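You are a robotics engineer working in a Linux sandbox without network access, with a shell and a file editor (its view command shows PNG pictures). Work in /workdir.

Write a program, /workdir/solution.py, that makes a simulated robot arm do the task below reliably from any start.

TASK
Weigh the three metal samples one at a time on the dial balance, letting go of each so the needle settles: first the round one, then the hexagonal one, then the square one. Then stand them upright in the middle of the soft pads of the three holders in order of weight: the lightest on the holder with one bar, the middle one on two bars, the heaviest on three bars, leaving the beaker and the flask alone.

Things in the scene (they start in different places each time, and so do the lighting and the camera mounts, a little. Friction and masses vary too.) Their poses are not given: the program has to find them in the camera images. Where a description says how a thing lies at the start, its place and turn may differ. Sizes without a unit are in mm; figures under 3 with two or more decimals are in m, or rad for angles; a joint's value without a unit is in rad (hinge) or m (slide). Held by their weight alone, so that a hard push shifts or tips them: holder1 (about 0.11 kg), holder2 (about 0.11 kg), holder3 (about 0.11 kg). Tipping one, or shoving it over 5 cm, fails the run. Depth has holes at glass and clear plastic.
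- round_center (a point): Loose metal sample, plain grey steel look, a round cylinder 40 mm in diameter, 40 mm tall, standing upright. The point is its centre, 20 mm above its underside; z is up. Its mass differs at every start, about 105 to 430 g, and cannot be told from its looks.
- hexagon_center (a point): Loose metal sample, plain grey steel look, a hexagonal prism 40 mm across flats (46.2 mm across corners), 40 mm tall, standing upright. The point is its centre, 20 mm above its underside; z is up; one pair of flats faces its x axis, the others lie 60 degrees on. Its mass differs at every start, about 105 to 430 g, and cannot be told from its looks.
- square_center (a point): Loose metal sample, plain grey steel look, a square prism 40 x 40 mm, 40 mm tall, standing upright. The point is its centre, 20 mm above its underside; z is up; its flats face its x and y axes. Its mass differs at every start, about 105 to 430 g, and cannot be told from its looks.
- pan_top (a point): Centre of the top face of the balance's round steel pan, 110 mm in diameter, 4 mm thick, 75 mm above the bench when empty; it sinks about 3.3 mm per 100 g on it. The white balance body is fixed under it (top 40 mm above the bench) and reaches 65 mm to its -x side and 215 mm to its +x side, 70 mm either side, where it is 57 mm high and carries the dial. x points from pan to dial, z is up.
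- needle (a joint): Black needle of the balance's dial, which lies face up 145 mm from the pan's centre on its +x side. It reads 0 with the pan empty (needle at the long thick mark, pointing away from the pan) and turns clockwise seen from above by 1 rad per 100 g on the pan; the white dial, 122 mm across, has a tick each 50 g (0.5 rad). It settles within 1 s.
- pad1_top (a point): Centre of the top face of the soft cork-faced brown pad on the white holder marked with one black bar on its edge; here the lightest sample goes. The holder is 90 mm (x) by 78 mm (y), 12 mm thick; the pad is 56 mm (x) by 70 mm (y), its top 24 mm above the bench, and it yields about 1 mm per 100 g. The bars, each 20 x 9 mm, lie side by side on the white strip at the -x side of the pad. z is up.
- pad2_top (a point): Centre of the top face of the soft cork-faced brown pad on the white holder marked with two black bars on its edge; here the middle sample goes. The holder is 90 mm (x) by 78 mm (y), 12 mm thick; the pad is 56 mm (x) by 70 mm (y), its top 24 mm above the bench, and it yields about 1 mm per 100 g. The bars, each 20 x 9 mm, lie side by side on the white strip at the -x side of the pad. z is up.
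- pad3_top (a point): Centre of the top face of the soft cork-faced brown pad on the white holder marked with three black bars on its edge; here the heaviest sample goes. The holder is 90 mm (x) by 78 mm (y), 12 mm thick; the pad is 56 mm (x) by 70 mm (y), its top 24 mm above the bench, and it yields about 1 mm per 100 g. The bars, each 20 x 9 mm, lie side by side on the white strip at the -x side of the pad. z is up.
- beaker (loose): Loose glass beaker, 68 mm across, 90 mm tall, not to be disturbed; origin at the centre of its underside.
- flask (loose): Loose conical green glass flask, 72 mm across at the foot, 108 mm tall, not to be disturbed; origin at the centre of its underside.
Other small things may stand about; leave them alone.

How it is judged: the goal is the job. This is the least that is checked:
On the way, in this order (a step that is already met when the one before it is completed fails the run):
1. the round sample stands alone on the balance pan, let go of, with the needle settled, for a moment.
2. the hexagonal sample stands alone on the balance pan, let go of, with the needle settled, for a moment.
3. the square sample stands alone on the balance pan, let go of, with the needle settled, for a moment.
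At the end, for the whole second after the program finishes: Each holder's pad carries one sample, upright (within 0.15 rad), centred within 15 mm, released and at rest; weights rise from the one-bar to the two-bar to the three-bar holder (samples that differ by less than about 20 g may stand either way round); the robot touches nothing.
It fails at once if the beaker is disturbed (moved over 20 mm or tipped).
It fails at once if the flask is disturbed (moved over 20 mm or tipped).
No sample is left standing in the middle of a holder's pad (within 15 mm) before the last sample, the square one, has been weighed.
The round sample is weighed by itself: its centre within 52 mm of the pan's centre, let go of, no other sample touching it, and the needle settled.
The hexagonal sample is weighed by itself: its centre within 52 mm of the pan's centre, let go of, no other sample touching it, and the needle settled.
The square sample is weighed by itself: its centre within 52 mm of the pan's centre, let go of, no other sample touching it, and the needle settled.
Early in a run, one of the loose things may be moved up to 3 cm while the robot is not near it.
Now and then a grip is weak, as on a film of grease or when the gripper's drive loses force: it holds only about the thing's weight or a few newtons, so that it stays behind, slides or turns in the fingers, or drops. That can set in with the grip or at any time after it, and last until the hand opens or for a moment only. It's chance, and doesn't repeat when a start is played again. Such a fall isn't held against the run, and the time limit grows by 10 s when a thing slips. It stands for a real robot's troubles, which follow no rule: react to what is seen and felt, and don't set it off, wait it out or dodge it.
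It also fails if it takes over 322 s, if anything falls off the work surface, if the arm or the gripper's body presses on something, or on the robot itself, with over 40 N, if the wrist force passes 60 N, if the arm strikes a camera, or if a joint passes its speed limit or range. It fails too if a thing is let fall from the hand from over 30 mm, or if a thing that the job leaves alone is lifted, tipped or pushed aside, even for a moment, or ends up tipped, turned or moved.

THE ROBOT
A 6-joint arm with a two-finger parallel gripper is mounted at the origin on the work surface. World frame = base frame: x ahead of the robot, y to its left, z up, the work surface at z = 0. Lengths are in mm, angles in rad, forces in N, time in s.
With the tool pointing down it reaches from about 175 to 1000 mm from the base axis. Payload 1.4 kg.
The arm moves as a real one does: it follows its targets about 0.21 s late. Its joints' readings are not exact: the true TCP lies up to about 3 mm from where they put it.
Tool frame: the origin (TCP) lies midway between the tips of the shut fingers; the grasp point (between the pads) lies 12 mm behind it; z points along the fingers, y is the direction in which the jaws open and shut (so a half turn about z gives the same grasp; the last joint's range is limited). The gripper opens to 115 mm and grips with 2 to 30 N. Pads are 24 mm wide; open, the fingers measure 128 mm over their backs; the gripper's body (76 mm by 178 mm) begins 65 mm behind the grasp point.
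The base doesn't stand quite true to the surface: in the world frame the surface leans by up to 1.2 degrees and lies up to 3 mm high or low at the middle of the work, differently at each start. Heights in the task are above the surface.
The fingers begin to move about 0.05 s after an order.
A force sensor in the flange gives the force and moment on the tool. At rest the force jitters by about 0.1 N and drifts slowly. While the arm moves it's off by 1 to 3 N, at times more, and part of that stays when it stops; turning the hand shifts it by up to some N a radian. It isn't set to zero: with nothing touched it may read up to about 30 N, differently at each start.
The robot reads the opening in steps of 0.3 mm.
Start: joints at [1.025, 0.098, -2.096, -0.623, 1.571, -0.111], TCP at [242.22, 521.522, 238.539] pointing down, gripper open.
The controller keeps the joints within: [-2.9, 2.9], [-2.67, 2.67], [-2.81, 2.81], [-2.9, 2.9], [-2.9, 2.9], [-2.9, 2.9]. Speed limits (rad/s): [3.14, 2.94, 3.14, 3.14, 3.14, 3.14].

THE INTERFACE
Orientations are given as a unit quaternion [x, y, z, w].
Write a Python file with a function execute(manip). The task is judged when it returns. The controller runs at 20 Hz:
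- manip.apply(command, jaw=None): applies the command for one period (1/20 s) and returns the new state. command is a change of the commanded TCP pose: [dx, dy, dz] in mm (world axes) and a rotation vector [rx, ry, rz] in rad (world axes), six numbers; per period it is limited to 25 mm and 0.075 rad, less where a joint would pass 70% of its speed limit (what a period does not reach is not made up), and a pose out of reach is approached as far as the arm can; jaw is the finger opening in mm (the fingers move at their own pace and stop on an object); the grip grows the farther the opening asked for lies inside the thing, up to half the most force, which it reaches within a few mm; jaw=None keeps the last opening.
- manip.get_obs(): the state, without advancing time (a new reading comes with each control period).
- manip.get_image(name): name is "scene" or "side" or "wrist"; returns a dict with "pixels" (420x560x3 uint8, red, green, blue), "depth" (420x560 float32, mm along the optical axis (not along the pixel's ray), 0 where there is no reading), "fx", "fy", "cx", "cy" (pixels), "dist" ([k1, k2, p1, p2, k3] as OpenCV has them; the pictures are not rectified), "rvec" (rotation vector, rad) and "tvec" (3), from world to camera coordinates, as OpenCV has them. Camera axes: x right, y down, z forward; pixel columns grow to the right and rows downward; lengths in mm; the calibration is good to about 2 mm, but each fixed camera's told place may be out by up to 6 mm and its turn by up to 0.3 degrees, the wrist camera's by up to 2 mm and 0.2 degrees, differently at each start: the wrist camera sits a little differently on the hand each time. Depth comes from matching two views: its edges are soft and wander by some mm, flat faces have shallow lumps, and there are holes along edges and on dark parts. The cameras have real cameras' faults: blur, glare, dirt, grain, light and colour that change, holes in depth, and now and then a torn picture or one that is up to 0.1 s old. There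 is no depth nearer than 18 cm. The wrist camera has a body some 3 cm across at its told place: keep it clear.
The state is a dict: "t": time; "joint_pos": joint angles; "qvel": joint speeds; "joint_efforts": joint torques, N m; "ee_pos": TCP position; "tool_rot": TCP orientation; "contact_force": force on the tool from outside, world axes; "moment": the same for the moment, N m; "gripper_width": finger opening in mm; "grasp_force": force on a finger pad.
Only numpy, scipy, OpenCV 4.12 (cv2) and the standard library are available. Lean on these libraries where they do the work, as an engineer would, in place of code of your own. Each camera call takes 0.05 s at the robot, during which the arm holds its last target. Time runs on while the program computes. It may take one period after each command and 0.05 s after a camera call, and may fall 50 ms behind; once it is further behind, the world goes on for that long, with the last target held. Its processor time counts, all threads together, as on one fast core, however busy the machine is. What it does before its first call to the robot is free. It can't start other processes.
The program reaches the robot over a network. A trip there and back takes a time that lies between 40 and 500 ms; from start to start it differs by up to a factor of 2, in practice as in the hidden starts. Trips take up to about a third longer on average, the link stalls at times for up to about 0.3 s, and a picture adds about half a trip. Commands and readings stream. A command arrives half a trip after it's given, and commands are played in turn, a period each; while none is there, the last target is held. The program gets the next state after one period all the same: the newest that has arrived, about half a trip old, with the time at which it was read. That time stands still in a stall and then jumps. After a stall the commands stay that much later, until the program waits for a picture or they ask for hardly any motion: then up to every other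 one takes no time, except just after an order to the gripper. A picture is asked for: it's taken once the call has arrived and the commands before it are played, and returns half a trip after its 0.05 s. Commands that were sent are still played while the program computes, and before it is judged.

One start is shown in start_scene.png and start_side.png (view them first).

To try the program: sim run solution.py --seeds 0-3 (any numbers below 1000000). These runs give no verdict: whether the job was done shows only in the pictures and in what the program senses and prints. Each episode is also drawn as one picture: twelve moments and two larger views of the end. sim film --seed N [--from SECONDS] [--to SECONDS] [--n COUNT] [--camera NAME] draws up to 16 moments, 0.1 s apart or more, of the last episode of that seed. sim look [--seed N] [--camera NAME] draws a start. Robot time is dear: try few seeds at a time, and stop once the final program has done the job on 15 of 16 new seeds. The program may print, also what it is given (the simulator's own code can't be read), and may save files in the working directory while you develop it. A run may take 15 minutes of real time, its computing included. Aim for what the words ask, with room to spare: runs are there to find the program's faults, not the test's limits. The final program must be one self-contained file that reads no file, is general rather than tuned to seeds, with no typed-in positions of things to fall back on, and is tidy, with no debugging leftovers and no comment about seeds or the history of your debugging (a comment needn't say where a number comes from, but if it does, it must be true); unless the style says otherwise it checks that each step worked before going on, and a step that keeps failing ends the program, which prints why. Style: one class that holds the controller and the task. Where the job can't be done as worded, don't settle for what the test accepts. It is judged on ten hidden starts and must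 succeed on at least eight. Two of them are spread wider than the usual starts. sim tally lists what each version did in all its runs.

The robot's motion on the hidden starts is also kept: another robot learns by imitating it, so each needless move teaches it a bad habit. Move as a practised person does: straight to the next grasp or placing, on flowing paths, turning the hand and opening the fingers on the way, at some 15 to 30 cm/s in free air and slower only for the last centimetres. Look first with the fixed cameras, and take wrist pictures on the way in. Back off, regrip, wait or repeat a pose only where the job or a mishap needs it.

View /workdir/start_scene.png

View /workdir/start_side.png

```bash
cd /workdir; ls -la; sim --help; sim run --help; sim look --help; sim film --help; nproc; python3 -c "import cv2,scipy,numpy;print(cv2.__version__,scipy.__version__,numpy.__version__)"; python3 -c "import matplotlib"
```

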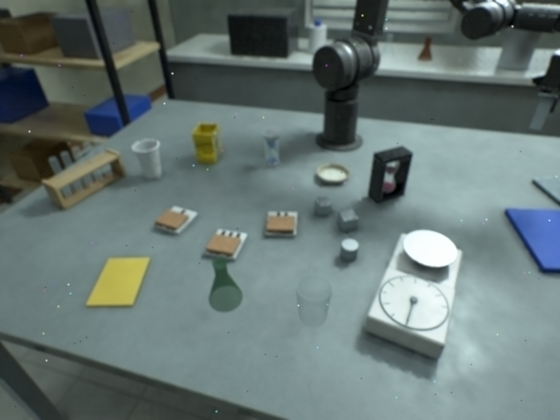

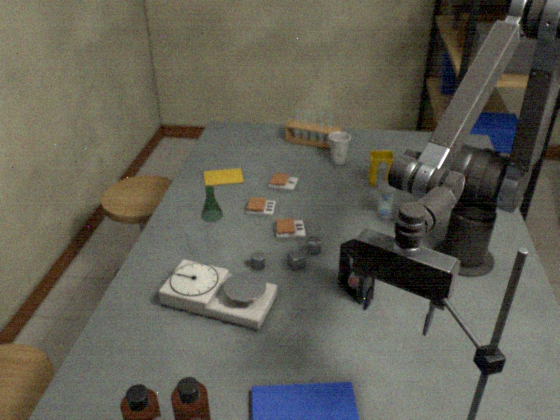

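```text
total 668
drwxr-xr-x  3 agent agent   4096 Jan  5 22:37 .
drwxr-xr-x 23 root  root    4096 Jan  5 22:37 ..
drwxr-xr-x  2 agent agent   4096 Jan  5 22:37 pics
-rw-r--r--  1 agent agent 246990 Jan  1  1970 start_scene.png
-rw-r--r--  1 agent agent 421824 Jan  1  1970 start_side.png
usage: sim [-h] {run,look,film,tally} ...

positional arguments:
  {run,look,film,tally}

options:
  -h, --help            show this help message and exit
usage: sim run [-h] [--seeds SEEDS] [--film] program

positional arguments:
  program

options:
  -h, --help     show this help message and exit
  --seeds SEEDS
  --film
usage: sim look [-h] [--seed SEED] [--camera CAMERA]

options:
  -h, --help       show this help message and exit
  --seed SEED
  --camera CAMERA
usage: sim film [-h] [--seed SEED] [--from START] [--to STOP] [--n N]
                [--camera CAMERA]

options:
  -h, --help       show this help message and exit
  --seed SEED
  --from START
  --to STOP
  --n N
  --camera CAMERA
4
4.12.0 1.16.1 2.3.5
Traceback (most recent call last):
  File "<string>", line 1, in <module>
    import matplotlib
ModuleNotFoundError: No module named 'matplotlib'
```

```bash
cd /workdir; for s in 1 2 3; do sim look --seed $s; done; sim look --seed 1 --camera wrist; ls pics; sim tally
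```

```text
picture: /workdir/pics/look_1.png
picture: /workdir/pics/look_2.png
picture: /workdir/pics/look_3.png
picture: /workdir/pics/look_4.png
look_1.png
look_2.png
look_3.png
look_4.png
no runs yet
```

View /workdir/pics/look_1.png

View /workdir/pics/look_2.png

View /workdir/pics/look_3.png

View /workdir/pics/look_4.png

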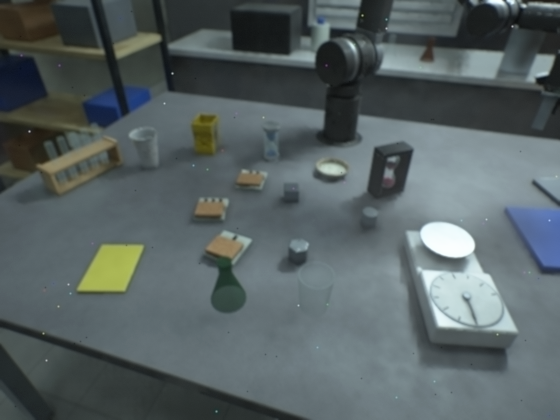

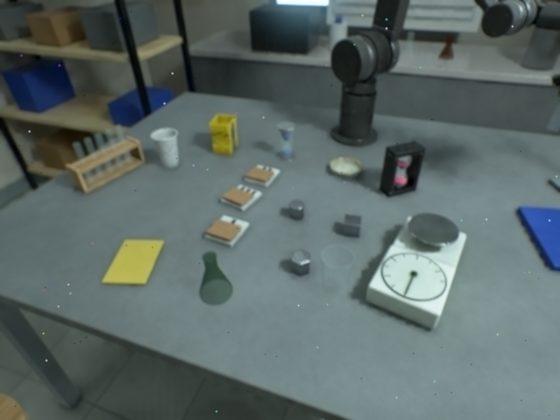

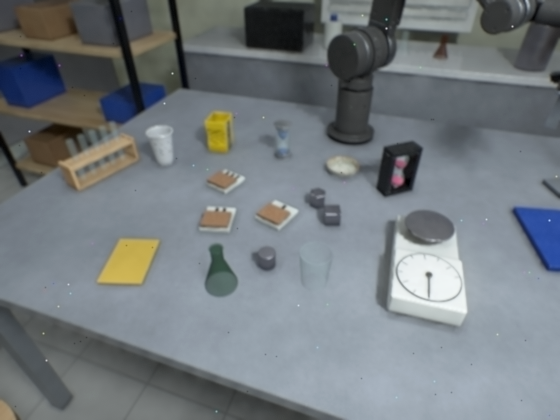

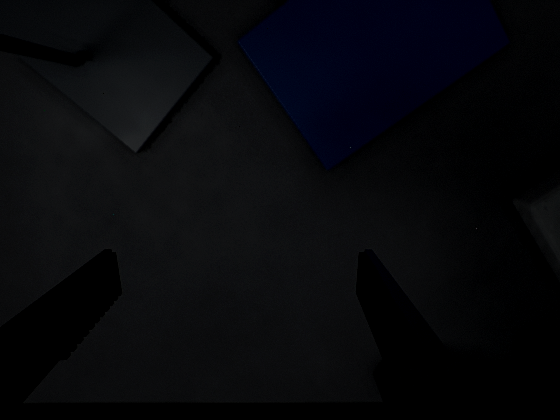

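```bash
cd /workdir; mkdir -p data; cat > probe.py <<'E'
import numpy as np, pickle, time, os
from scipy.spatial.transform import Rotation as R
def execute(m):
    D={}
    o=m.get_obs(); print(o)
    D['obs']=o
    for n in ['scene','side','wrist']:
        D[n]=[]
        for i in range(3):
            D[n].append(m.get_image(n)); print(n,m.get_obs()['t'])
        im=D[n][0]
        Rm=R.from_rotvec(im['rvec']).as_matrix()
        print({k:v for k,v in im.items() if k not in('pixels','depth')}, -Rm.T@im['tvec'])
    k=len(os.listdir('data'))
    pickle.dump(D,open(f'data/p{k}.pkl','wb'))
E
sim run probe.py --seeds 0; ls data pics
```

```text
seed 0: ran (8.78 s)
  peaks (forces smoothed over 0.04 s; joint_speed as a share of its limit): {'wrist_N': 0.02, 'joint_speed': 0.0}
  printed:
    {'t': 0.0, 'joint_pos': array([ 1.02458657,  0.09858752, -2.09711564, -0.62241555,  1.57080161,
           -0.11144004]), 'qvel': array([ 1.01011508e-03, -6.26874505e-04, -2.73393400e-03, -4.51393731e-05,
           -1.38421423e-03, -5.16690361e-04]), 'joint_efforts': array([-1.87437840e-02, -1.78168732e+01,  1.39988376e+01, -2.31740368e+00,
           -1.13777696e-02,  1.82689773e-02]), 'ee_pos': array([241.81305977, 520.83763363, 237.31704738]), 'tool_rot': array([ 8.42970744e-01,  5.37957965e-01, -1.11921414e-03,  5.46804228e-04]), 'contact_force': array([ 3.18526963,  5.44567499, -9.07835639]), 'moment': array([ 0.12882686, -0.17806098, -0.06033302]), 'grasp_force': 0.0, 'gripper_width': 115.164}
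    scene 0.6
    scene 1.425
    scene 2.2417
    {'fx': 373.12333333333333, 'fy': 373.12333333333333, 'cx': 279.5, 'cy': 209.5, 'dist': array([-0.05,  0.06,  0.  ,  0.  ,  0.  ]), 'rvec': array([ 1.39791159,  2.00943948, -0.94841326]), 'tvec': array([ 244.31250617, -263.29323965, 1355.316743  ])} [1236.33919125  174.05624241  638.01664025]
    side 3.025
    side 3.8833
    side 4.6917
    {'fx': 532.7233333333334, 'fy': 532.2683333333334, 'cx': 273.2816666666667, 'cy': 204.41333333333333, 'dist': array([0., 0., 0., 0., 0.]), 'rvec': array([ 0.26924086, -2.68715001,  1.44849288]), 'tvec': array([ 553.72577788,  165.00030644, 1532.95388237])} [ 332.32889226 1274.92521819  973.6057411 ]
    wrist 5.5
    wrist 6.4
    wrist 7.2
    {'fx': 342.46625, 'fy': 341.97625, 'cx': 279.59625, 'cy': 205.88625000000002, 'dist': array([-5.494e-02,  6.203e-02,  2.200e-04, -4.000e-05, -2.105e-02]), 'rvec': array([-2.78897566,  0.61620158,  0.09169896]), 'tvec': array([-18.87714267, 512.79909971, 557.65123224])} [291.92667381 582.4585944  387.05937905]
1 run
data:
p0.pkl

pics:
look_1.png
look_2.png
look_3.png
look_4.png
```

```bash
cd /workdir; cat > v.py <<'E'
import numpy as np, pickle, cv2
from scipy.spatial.transform import Rotation as R
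def cloud(im):
    K=np.array([[im['fx'],0,im['cx']],[0,im['fy'],im['cy']],[0,0,1]])
    u,v=np.meshgrid(np.arange(560),np.arange(420))
    n=cv2.undistortPoints(np.stack([u,v],-1).reshape(-1,1,2).astype(np.float32),K,im['dist']).reshape(420,560,2)
    P=np.dstack([n,np.ones((420,560))])*im['depth'][...,None]
    Rm=R.from_rotvec(im['rvec']).as_matrix()
    return (P-im['tvec'])@Rm
def hv(im,lo=-15,hi=90):
    W=cloud(im)
    h=cv2.applyColorMap(np.clip((W[...,2]-lo)/(hi-lo)*255,0,255).astype(np.uint8),cv2.COLORMAP_TURBO)
    h[im['depth']==0]=0
    return h
if __name__=='__main__':
    D=pickle.load(open('data/p0.pkl','rb'))
    rows=[]
    for n in ['scene','side','wrist']:
        rows.append(np.hstack([D[n][0]['pixels'][...,::-1],D[n][2]['pixels'][...,::-1],hv(D[n][0])]))
    cv2.imwrite('o.png',np.vstack(rows))
    o=D['obs'];im=D['wrist'][0]
    T=R.from_quat(o['tool_rot']).as_matrix();Rm=R.from_rotvec(im['rvec']).as_matrix()
    print(T);print(T.T@(-Rm.T@im['tvec']-o['ee_pos']));print(T.T@Rm.T)
E
python3 v.py
```

View /workdir/o.png

```text
[[ 4.21199950e-01  9.06966877e-01 -1.29861418e-03]
 [ 9.06964429e-01 -4.21201857e-01 -2.12606026e-03]
 [-2.47524494e-03 -2.82300393e-04 -9.99996897e-01]]
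[  76.62522228   19.45425256 -149.93795511]
[[-2.69631343e-04 -9.58664449e-01 -2.84538927e-01]
 [ 9.99999716e-01 -5.83128224e-05 -7.51140937e-04]
 [ 7.03499845e-04 -2.84539049e-01  9.58664193e-01]]
```

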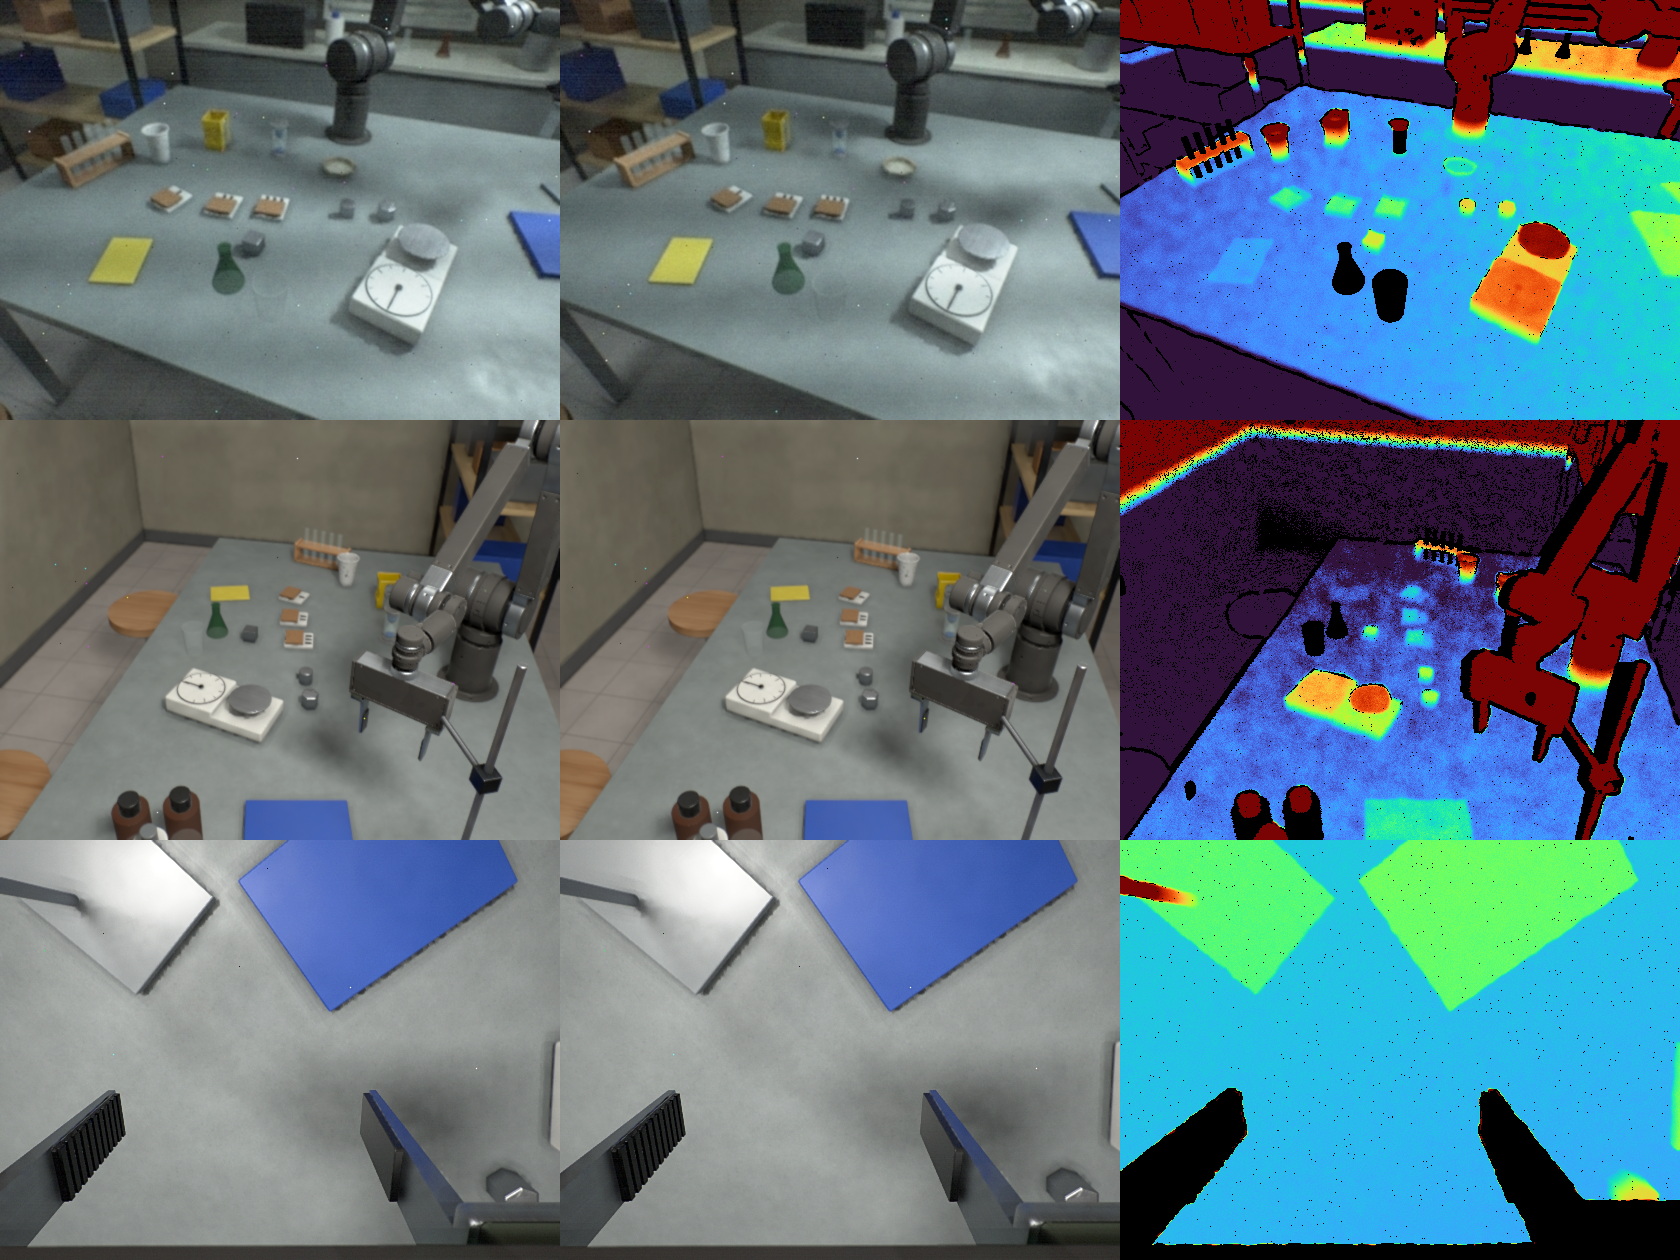

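```bash
cd /workdir; cat > probe.py <<'E'
import numpy as np, pickle, time, os, cv2
from scipy.spatial.transform import Rotation as R
from scipy import ndimage as ni
def cloud(im):
    K=np.array([[im['fx'],0,im['cx']],[0,im['fy'],im['cy']],[0,0,1]])
    u,v=np.meshgrid(np.arange(560),np.arange(420))
    n=cv2.undistortPoints(np.stack([u,v],-1).reshape(-1,1,2).astype(np.float32),K,im['dist']).reshape(420,560,2)
    P=np.dstack([n,np.ones((420,560))])*im['depth'][...,None]
    return (P-im['tvec'])@R.from_rotvec(im['rvec']).as_matrix()
def find(im):
    W=cloud(im);ok=(im['depth']>0)&(W[...,0]>200)&(W[...,0]<900)&(abs(W[...,1]-50)<500)
    P=W[ok&(abs(W[...,2])<40)][::7];A=np.c_[P[:,:2],np.ones(len(P))];k=np.ones(len(P),bool)
    for t in(15,8,5,4,4):
        c=np.linalg.lstsq(A[k],P[k,2],rcond=None)[0];k=abs(A@c-P[:,2])<t
    h=W[...,2]-W[...,:2]@c[:2]-c[2]
    L,n=ni.label(ok&(h>31));out=[]
    for i in range(1,n+1):
        m=L==i
        if 40<m.sum()<900 and h[m].max()<50 and np.ptp(W[m][:,:2],axis=0).max()<80: out.append(W[m][:,:2].mean(0))
    print(c,c@[500,50,1],np.round(out))
    return out
def execute(m):
    D={'log':[]}
    o=m.get_obs(); p=o['ee_pos'].copy(); r=R.from_quat(o['tool_rot'])
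    for n in ['scene','side']: D[n]=m.get_image(n)
    S=find(D['scene']);find(D['side'])
    def go(q,yaw,jaw):
        nonlocal p,r
        q=np.array(q,float);r1=R.from_euler('z',yaw)*R.from_euler('x',np.pi);rv=(r1*r.inv()).as_rotvec()
        n=int(max(np.linalg.norm(q-p)/180,np.linalg.norm(rv)/.8,.8)*20)
        s=np.diff((1-np.cos(np.linspace(0,np.pi,n+1)))/2)
        d=q-p
        for k in list(s)+[0]*4:
            p=p+d*k
            o=m.apply(np.r_[d*k,rv*k],jaw);D['log'].append((p,o))
        r=r1
    D['wrist']=[];D['obs']=[]
    def shot():
        D['wrist'].append(m.get_image('wrist'));o=m.get_obs();D['obs'].append(o);print(o['t'],o['ee_pos']-p);
    go([480,20,270],0,66);shot()
    for s in sorted(S,key=lambda s:s[1])[:3]:
        go([s[0],s[1],125],0,66);shot()
    pickle.dump(D,open(f'data/q{int(abs(D["scene"]["tvec"][0])*1000)}.pkl','wb'));print(int(abs(D["scene"]["tvec"][0])*1000))
E
sim run probe.py --seeds 0-5; ls data pics
```

```text
seed 0: ran (13.92 s, 0.05 s of it while the program computed)
  peaks (forces smoothed over 0.04 s; joint_speed as a share of its limit): {'wrist_N': 0.52, 'joint_speed': 0.24}
  printed:
    [-5.39496616e-03  1.48815562e-02  1.10386237e+01] 9.08521842969501 [[457.  90.]
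     [430. 189.]
     [659. -88.]]
    [-0.00538129  0.01252606 -2.075488  ] -4.139829264416949 [[651. -83.]
     [451.  95.]
     [429. 193.]]
    5.5583 [0.21393146 1.06710934 1.29578271]
    8.0083 [0.17296149 0.99452594 2.3906903 ]
    10.5167 [0.85688499 0.28088625 1.0387096 ]
    12.35 [0.55977527 0.0968668  1.2613442 ]
    244312
seed 1: ran (13.17 s)
  peaks (forces smoothed over 0.04 s; joint_speed as a share of its limit): {'wrist_N': 0.73, 'joint_speed': 0.25}
  printed:
    [-1.57780528e-02  1.74831212e-03  4.20174929e+00] -3.5998614829103124 [[436. -56.]
     [480. 158.]
     [649.  21.]]
    [-1.93740705e-02 -2.10577185e-03  9.79888702e+00] 0.006563174389004445 [[423. -47.]
     [640.  21.]
     [471. 165.]]
    5.3167 [0.25913554 1.01860623 1.28299658]
    7.1667 [1.24398005 0.83445476 2.508866  ]
    9.45 [0.06324587 0.45758683 1.6778805 ]
    11.6167 [1.00374831 0.17596431 0.96416822]
    214148
seed 2: ran (13.14 s)
  peaks (forces smoothed over 0.04 s; joint_speed as a share of its limit): {'wrist_N': 0.76, 'joint_speed': 0.23}
  printed:
    [ 4.00125734e-03  1.87528572e-02 -5.15207258e+00] -2.2138010509052695 [[518. -46.]
     [537. 104.]
     [699.  19.]]
    [ 0.00729835  0.01582753 -6.52794995] -2.087397790340308 [[523. -40.]
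     [701.  31.]
     [541. 110.]]
    5.5167 [0.28585807 0.90171373 0.90229877]
    7.4333 [0.82595783 0.88789241 2.48733952]
    9.55 [-0.08911052  0.36932911  1.23850047]
    11.575 [0.97046665 0.26925793 0.40110498]
    266500
seed 3: ran (13.98 s)
  peaks (forces smoothed over 0.04 s; joint_speed as a share of its limit): {'wrist_N': 0.51, 'joint_speed': 0.25}
  printed:
    [ 2.04582532e-02  3.74000475e-03 -1.57498933e+01] -5.333766394424236 [[451.  -6.]
     [511.  49.]
     [710. -54.]]
    [ 1.86211490e-02 -1.85347540e-04 -6.26233652e+00] 3.038970593360867 [[703. -52.]
     [448.   0.]
     [505.  52.]]
    5.4833 [0.24610951 0.99978618 0.93875197]
    8.0583 [0.211305   0.86202449 2.0230266 ]
    10.5583 [0.8974102  0.50767858 0.53220727]
    12.4 [0.05117886 0.28949984 1.09974195]
    257201
seed 4: ran (12.87 s)
  peaks (forces smoothed over 0.04 s; joint_speed as a share of its limit): {'wrist_N': 0.71, 'joint_speed': 0.25}
  printed:
    [-1.42465147e-02 -2.87816186e-03  1.43135390e+01] 7.046373584962767 [[490.  27.]
     [606. 146.]
     [713. -59.]]
    [-1.48520422e-02 -1.61283888e-03  6.54818205e+00] -0.9584809961912608 [[710. -54.]
     [488.  37.]
     [604. 154.]]
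    5.0 [0.10873397 1.10364118 0.72892119]
    7.4667 [0.26836497 0.86821099 2.0024165 ]
    9.6167 [1.30813402 0.33634678 0.58639159]
    11.3833 [-0.30045497 -0.00548574  1.14749072]
    216110
seed 5: ran (12.71 s)
  peaks (forces smoothed over 0.04 s; joint_speed as a share of its limit): {'wrist_N': 0.75, 'joint_speed': 0.26}
  printed:
    [-2.91049386e-03  1.51715633e-02  3.13171679e+00] 2.435048023855065 [[444. 124.]
     [534.  -1.]
     [520. 138.]]
    [-4.39246174e-05  2.02789902e-02  8.45211124e-02] 1.0765083121910224 [[528.  10.]
     [517. 149.]
     [438. 135.]]
    5.525 [0.29634029 0.91249634 0.89744881]
    7.3667 [0.45415858 0.73483623 2.14787867]
    9.3 [0.76861143 0.05712476 0.58043127]
    11.1583 [0.07571251 0.60055168 1.1693419 ]
    264382
seed 0 drawn, picture: /workdir/pics/film_7_0.png
seed 1 drawn, picture: /workdir/pics/film_7_1.png
seed 2 drawn, picture: /workdir/pics/film_7_2.png
seed 3 drawn, picture: /workdir/pics/film_7_3.png
seed 4 drawn, picture: /workdir/pics/film_7_4.png
seed 5 drawn, picture: /workdir/pics/film_7_5.png
6 run
data:
p0.pkl
q214148.pkl
q216110.pkl
q244312.pkl
q257201.pkl
q264382.pkl
q266500.pkl

pics:
film_7_0.png
film_7_1.png
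film_7_2.png
film_7_3.png
film_7_4.png
film_7_5.png
look_1.png
look_2.png
look_3.png
look_4.png
```

```bash
cd /workdir; i=0; for k in 244312 214148 266500 257201 216110 264382; do mv data/q$k.pkl data/s$i.pkl; i=$((i+1)); done; cat > v2.py <<'E'
from v import *
for name,ss in(('o',(0,1,2)),('o2',(3,4,5))):
    rows=[]
    for s in ss:
        D=pickle.load(open(f'data/s{s}.pkl','rb'));w=D['wrist']
        rows.append(np.hstack([w[0]['pixels'][...,::-1],hv(w[0]),w[2]['pixels'][...,::-1]]))
    cv2.imwrite(name+'.png',np.vstack(rows))
for s in range(6):
    D=pickle.load(open(f'data/s{s}.pkl','rb'))
    for im in D['wrist']:
        W=cloud(im);P=W[(im['depth']>0)&(abs(W[...,2])<30)][::7];A=np.c_[P[:,:2],np.ones(len(P))];k=np.ones(len(P),bool)
        for t in(15,8,5,3,2):
            c=np.linalg.lstsq(A[k],P[k,2],rcond=None)[0];k=abs(A@c-P[:,2])<t
        print(s,c[:2].round(4),(c@[520,50,1]).round(1),(A@c-P[:,2])[k].std().round(2))
E
python3 v2.py
```

View /workdir/o.png

View /workdir/o2.png

```text
0 [-0.0018  0.0098] 6.6 0.79
0 [-0.0025  0.0097] 6.9 0.68
0 [-0.0011  0.01  ] 6.3 0.68
0 [-0.0001  0.0105] 6.5 0.68
1 [-0.0183 -0.0042] 2.9 0.79
1 [-0.0191 -0.0043] 2.1 0.69
1 [-0.0183 -0.0044] 3.3 0.68
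1 [-0.0171 -0.0038] 3.1 0.69
2 [0.0029 0.0081] 4.3 0.8
2 [0.0022 0.0081] 3.1 0.68
2 [0.0028 0.0082] 4.0 0.68
2 [0.0037 0.0084] 4.0 0.68
3 [0.0182 0.003 ] -0.7 0.79
3 [0.0176 0.0031] 0.1 0.69
3 [0.0178 0.003 ] -0.9 0.69
3 [0.0184 0.0032] -0.6 0.69
4 [-0.0137 -0.0068] 2.4 0.79
4 [-0.0141 -0.0068] 3.3 0.69
4 [-0.0136 -0.0068] 2.6 0.69
4 [-0.0126 -0.0066] 3.3 0.68
5 [-0.0009  0.0128] 1.7 0.79
5 [-0.0012  0.0127] 1.6 0.68
5 [0.0001 0.0131] 2.0 0.68
5 [0.0001 0.013 ] 2.2 0.68
```

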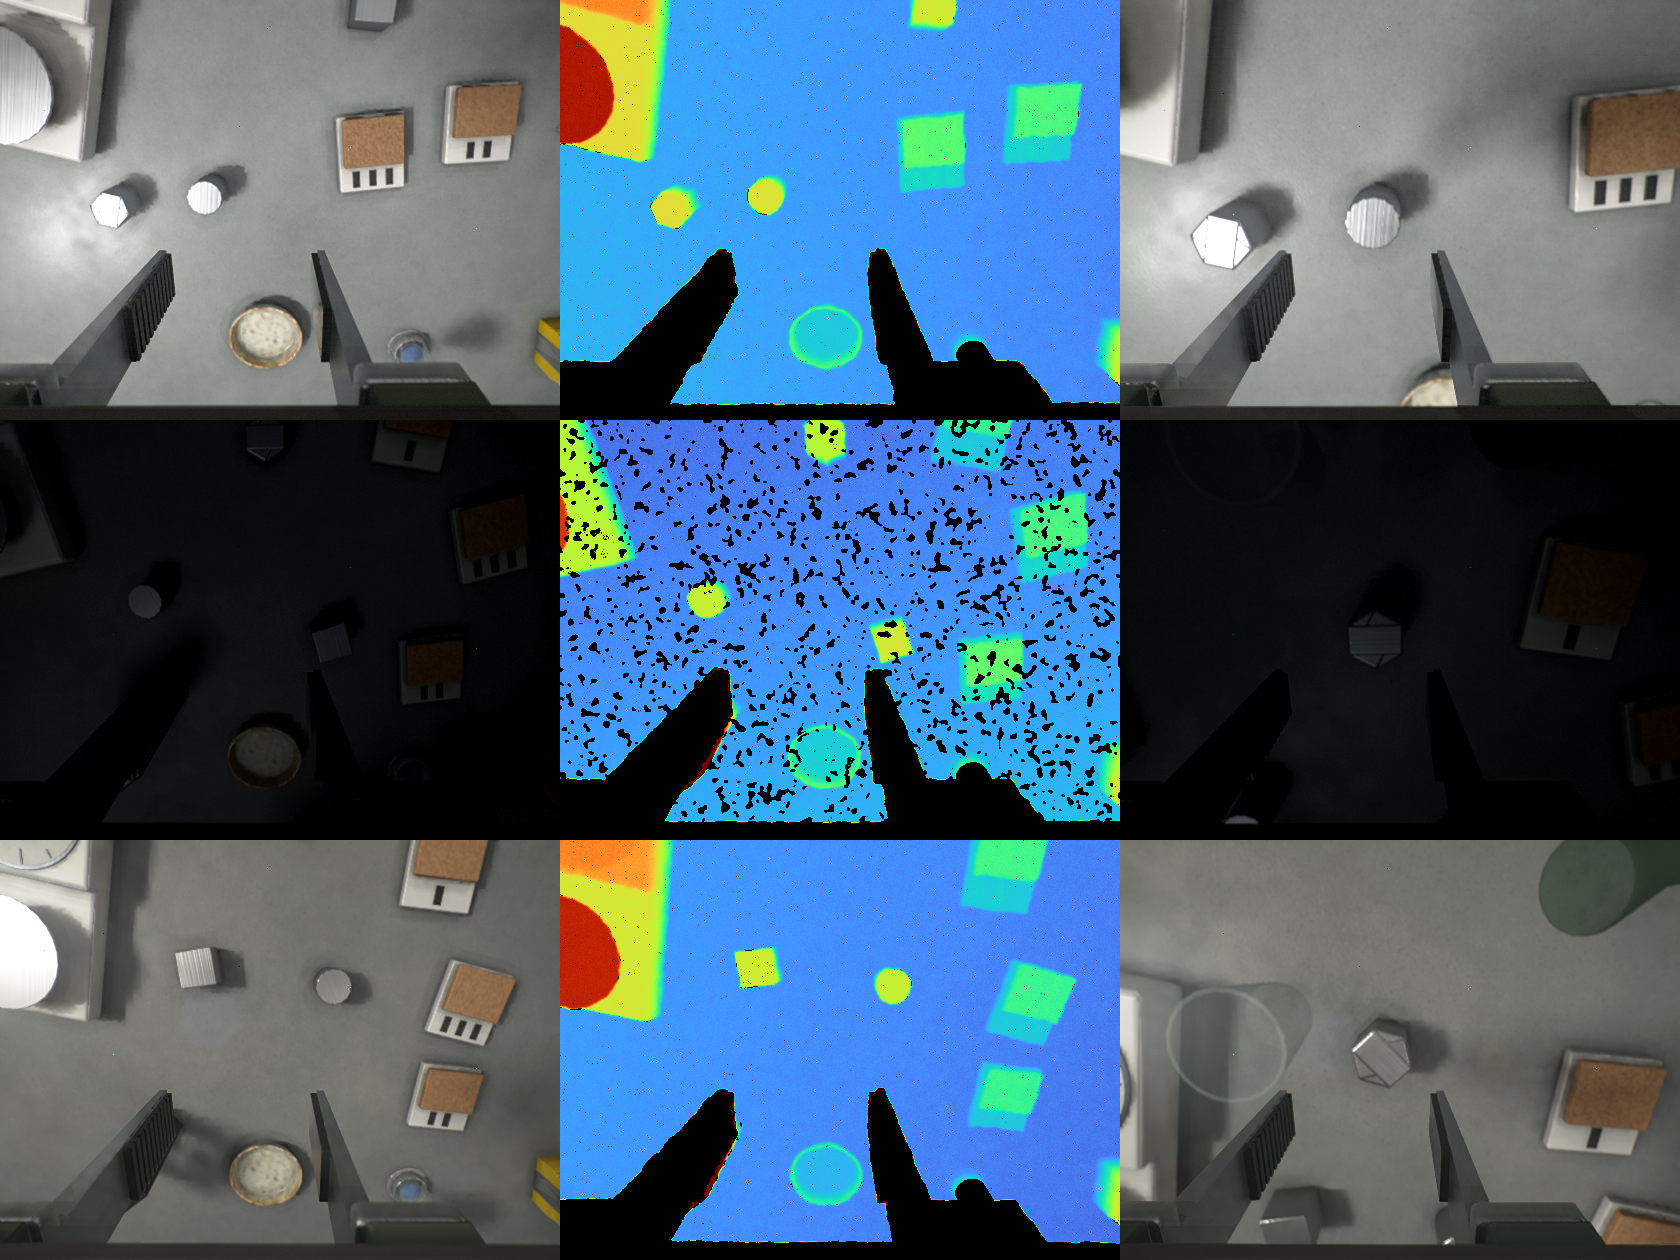

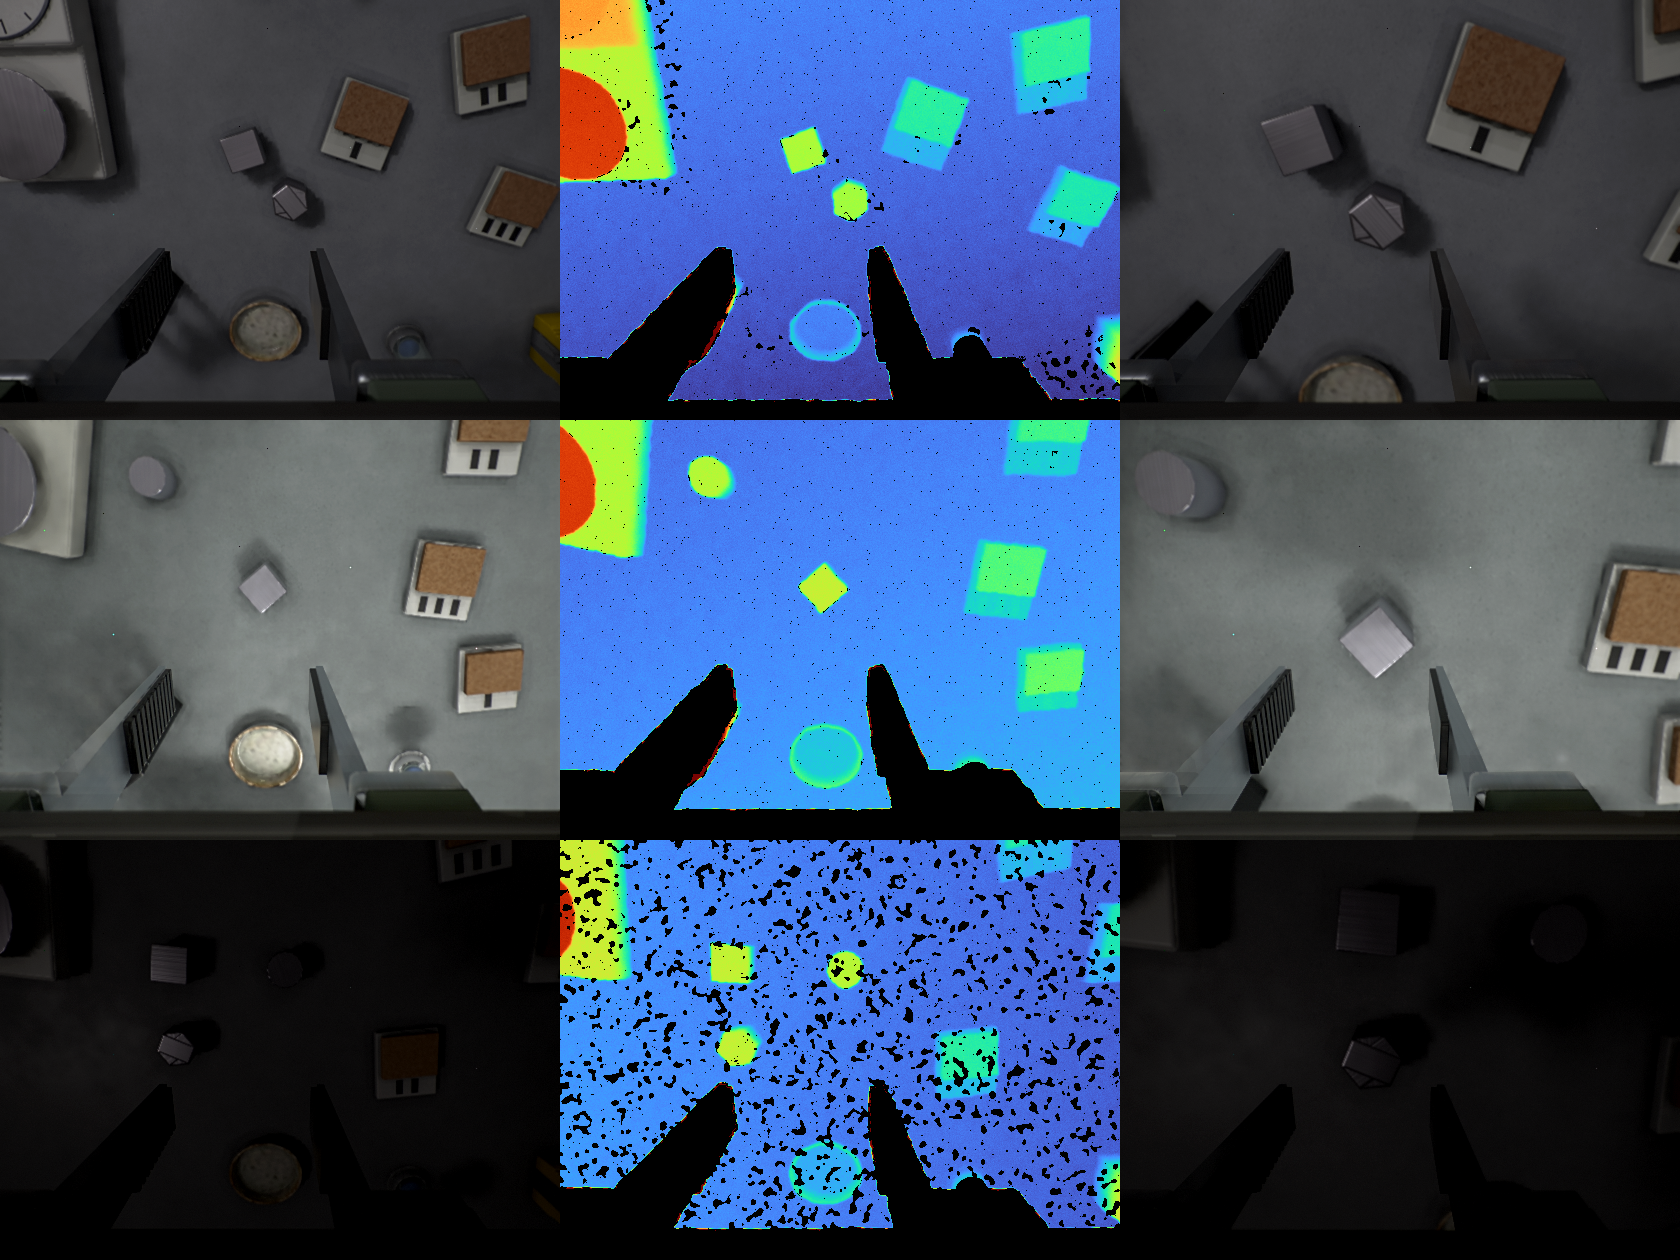

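```bash
cd /workdir; cat > v3.py <<'E'
from v import *
def plane(im):
    W=cloud(im);ok=(im['depth']>0)&(W[...,0]>200)&(W[...,0]<900)&(abs(W[...,1]-50)<500)
    P=W[ok&(abs(W[...,2])<40)][::7];A=np.c_[P[:,:2],np.ones(len(P))];k=np.ones(len(P),bool)
    for t in(15,8,5,4,4):
        c=np.linalg.lstsq(A[k],P[k,2],rcond=None)[0];k=abs(A@c-P[:,2])<t
    return c
def rect(im,h):
    c=plane(im)
    x,y=np.meshgrid(np.arange(900,300,-1.5),np.arange(480,-420,-1.5),indexing='ij')
    P=np.stack([x,y,c[0]*x+c[1]*y+c[2]+h],-1)
    K=np.array([[im['fx'],0,im['cx']],[0,im['fy'],im['cy']],[0,0,1]])
    uv=cv2.projectPoints(P.reshape(-1,3),im['rvec'],im['tvec'],K,im['dist'])[0].reshape(*x.shape,2).astype(np.float32)
    return cv2.remap(im['pixels'][...,::-1].copy(),uv,None,cv2.INTER_CUBIC)
rows=[]
for s in range(6):
    D=pickle.load(open(f'data/s{s}.pkl','rb'))
    w=rect(D['wrist'][0],12).astype(float);g=np.median(D['wrist'][0]['pixels'][:250]);print(s,g)
    rows.append(np.hstack([rect(D['scene'],12),rect(D['side'],12),np.clip(w*110/g,0,255).astype(np.uint8)]))
cv2.imwrite('o.png',np.vstack(rows[:3]));cv2.imwrite('o2.png',np.vstack(rows[3:]))
D=pickle.load(open(f'data/s0.pkl','rb'))
for p,o in D['log'][:120:3]: print(round(o['t'],2),p.round(1),o['ee_pos'].round(1),o['contact_force'].round(1),o['gripper_width'])
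E
python3 v3.py
```

View /workdir/o.png

View /workdir/o2.png

```text
0 142.0
1 10.0
2 114.0
3 62.0
4 113.0
5 9.0
1.5 [242.  520.5 237.3] [241.8 520.8 237.3] [ 3.1  5.4 -9.1] 115.164
1.65 [244.3 515.5 237.7] [241.8 520.8 237.3] [ 3.3  5.7 -9. ] 115.164
1.82 [249.5 504.7 238.4] [241.8 520.8 237.3] [ 3.4  5.3 -9.2] 115.164
1.98 [257.3 488.4 239.4] [241.8 520.8 237.3] [ 3.4  5.2 -9.2] 115.164
2.12 [267.5 466.8 240.8] [241.8 520.8 237.3] [ 3.3  5.5 -9.1] 113.90400000000001
2.27 [280.  440.5 242.6] [242.1 520.6 237.3] [ 2.7  5.7 -8.8] 93.996
2.4 [294.4 410.2 244.5] [244.1 516.9 237.9] [  2.6   6.3 -10.4] 73.08000000000001
2.55 [310.4 376.6 246.7] [248.7 507.3 239. ] [ 2.9  6.  -9.4] 66.276
2.72 [327.6 340.4 249.1] [257.2 490.4 240.7] [  3.5   8.  -11. ] 66.024
2.87 [345.6 302.6 251.6] [267.3 469.6 242.2] [ 3.4  4.8 -9. ] 66.024
3.02 [364.  264.  254.1] [279.5 444.1 243.9] [ 2.9  3.1 -7.9] 66.024
3.17 [382.3 225.5 256.6] [294.4 412.8 246. ] [  3.7   5.3 -10.2] 66.024
3.33 [400.  188.1 259. ] [310.2 379.7 248.2] [ 6.5  3.4 -9.9] 66.024
3.44 [416.9 152.7 261.3] [323.4 352.1 250.1] [ 4.7  5.  -7.8] 66.024
3.62 [432.4 120.1 263.5] [345.1 306.6 253.1] [  4.8   3.7 -11.6] 66.024
3.77 [446.2  91.1 265.4] [362.3 270.5 255.6] [ 6.7  3.  -8.5] 66.024
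3.93 [458.   66.3 267. ] [382.4 228.1 258.4] [  5.3   4.8 -10.8] 66.024
4.08 [467.4  46.4 268.3] [398.4 193.8 260.4] [ 8.1  2.2 -7.9] 66.024
4.22 [474.4  31.9 269.2] [414.1 159.  262.1] [ 8.2  0.8 -8.6] 66.024
4.38 [478.6  23.  269.8] [430.6 124.6 265.2] [ 5.3  3.4 -9.7] 66.024
4.52 [480.  20. 270.] [442.8  98.3 266.8] [  8.    1.9 -10.1] 66.024
4.68 [480.  20. 270.] [456.   70.1 268.5] [ 7.4 -0.9 -8.4] 66.024
5.7 [482.2  18.7 268.2] [480.3  20.9 271.3] [ 8.   0.8 -9.5] 66.024
5.84 [493.7  11.8 258.9] [480.4  20.8 271.2] [ 8.6  0.6 -9.5] 66.024
5.98 [ 5.137e+02 -3.000e-01  2.427e+02] [480.4  20.7 271.2] [ 8.1  0.7 -9.4] 66.024
6.11 [540.  -16.  221.4] [480.4  20.7 271.2] [ 8.3  0.7 -9.4] 66.024
6.29 [569.5 -33.8 197.5] [480.6  20.5 271.2] [ 7.9  0.5 -9.4] 66.024
6.45 [599.1 -51.6 173.6] [485.3  18.  268.6] [ 7.6  1.4 -9. ] 66.024
6.6 [625.4 -67.3 152.3] [497.3  10.8 258.7] [ 7.4 -0.2 -9.1] 66.024
6.75 [645.4 -79.3 136.1] [516.6  -0.7 242.9] [ 7.8  0.4 -8.5] 66.024
6.88 [656.8 -86.2 126.8] [539.1 -14.1 224.5] [ 9.5  0.7 -6.7] 66.024
7.04 [659.1 -87.6 125. ] [569.2 -32.3 199.4] [ 7.9 -0.2 -7.9] 66.024
7.18 [659.1 -87.6 125. ] [596.4 -48.8 176.6] [ 7.7  1.7 -8.3] 66.024
8.17 [653.8 -82.9 125. ] [659.5 -86.7 127. ] [ 8.2  0.9 -9.1] 66.024
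8.31 [638.5 -69.5 125. ] [659.4 -86.8 126.4] [ 8.   0.5 -8.8] 66.024
8.47 [614.7 -48.6 125. ] [659.5 -86.9 126.3] [ 8.   0.5 -8.6] 66.024
8.61 [585.1 -22.6 125. ] [659.5 -86.9 126.3] [ 8.1  0.4 -8.7] 66.024
8.71 [552.6   6.  125. ] [659.5 -86.9 126.3] [ 8.3  0.3 -8.6] 66.024
8.91 [520.6  34.1 125. ] [652.9 -81.8 125.2] [ 8.9 -1.  -9. ] 66.024
9.05 [492.6  58.7 125. ] [638.4 -68.9 125.5] [ 7.4 -1.1 -9.2] 66.024
```

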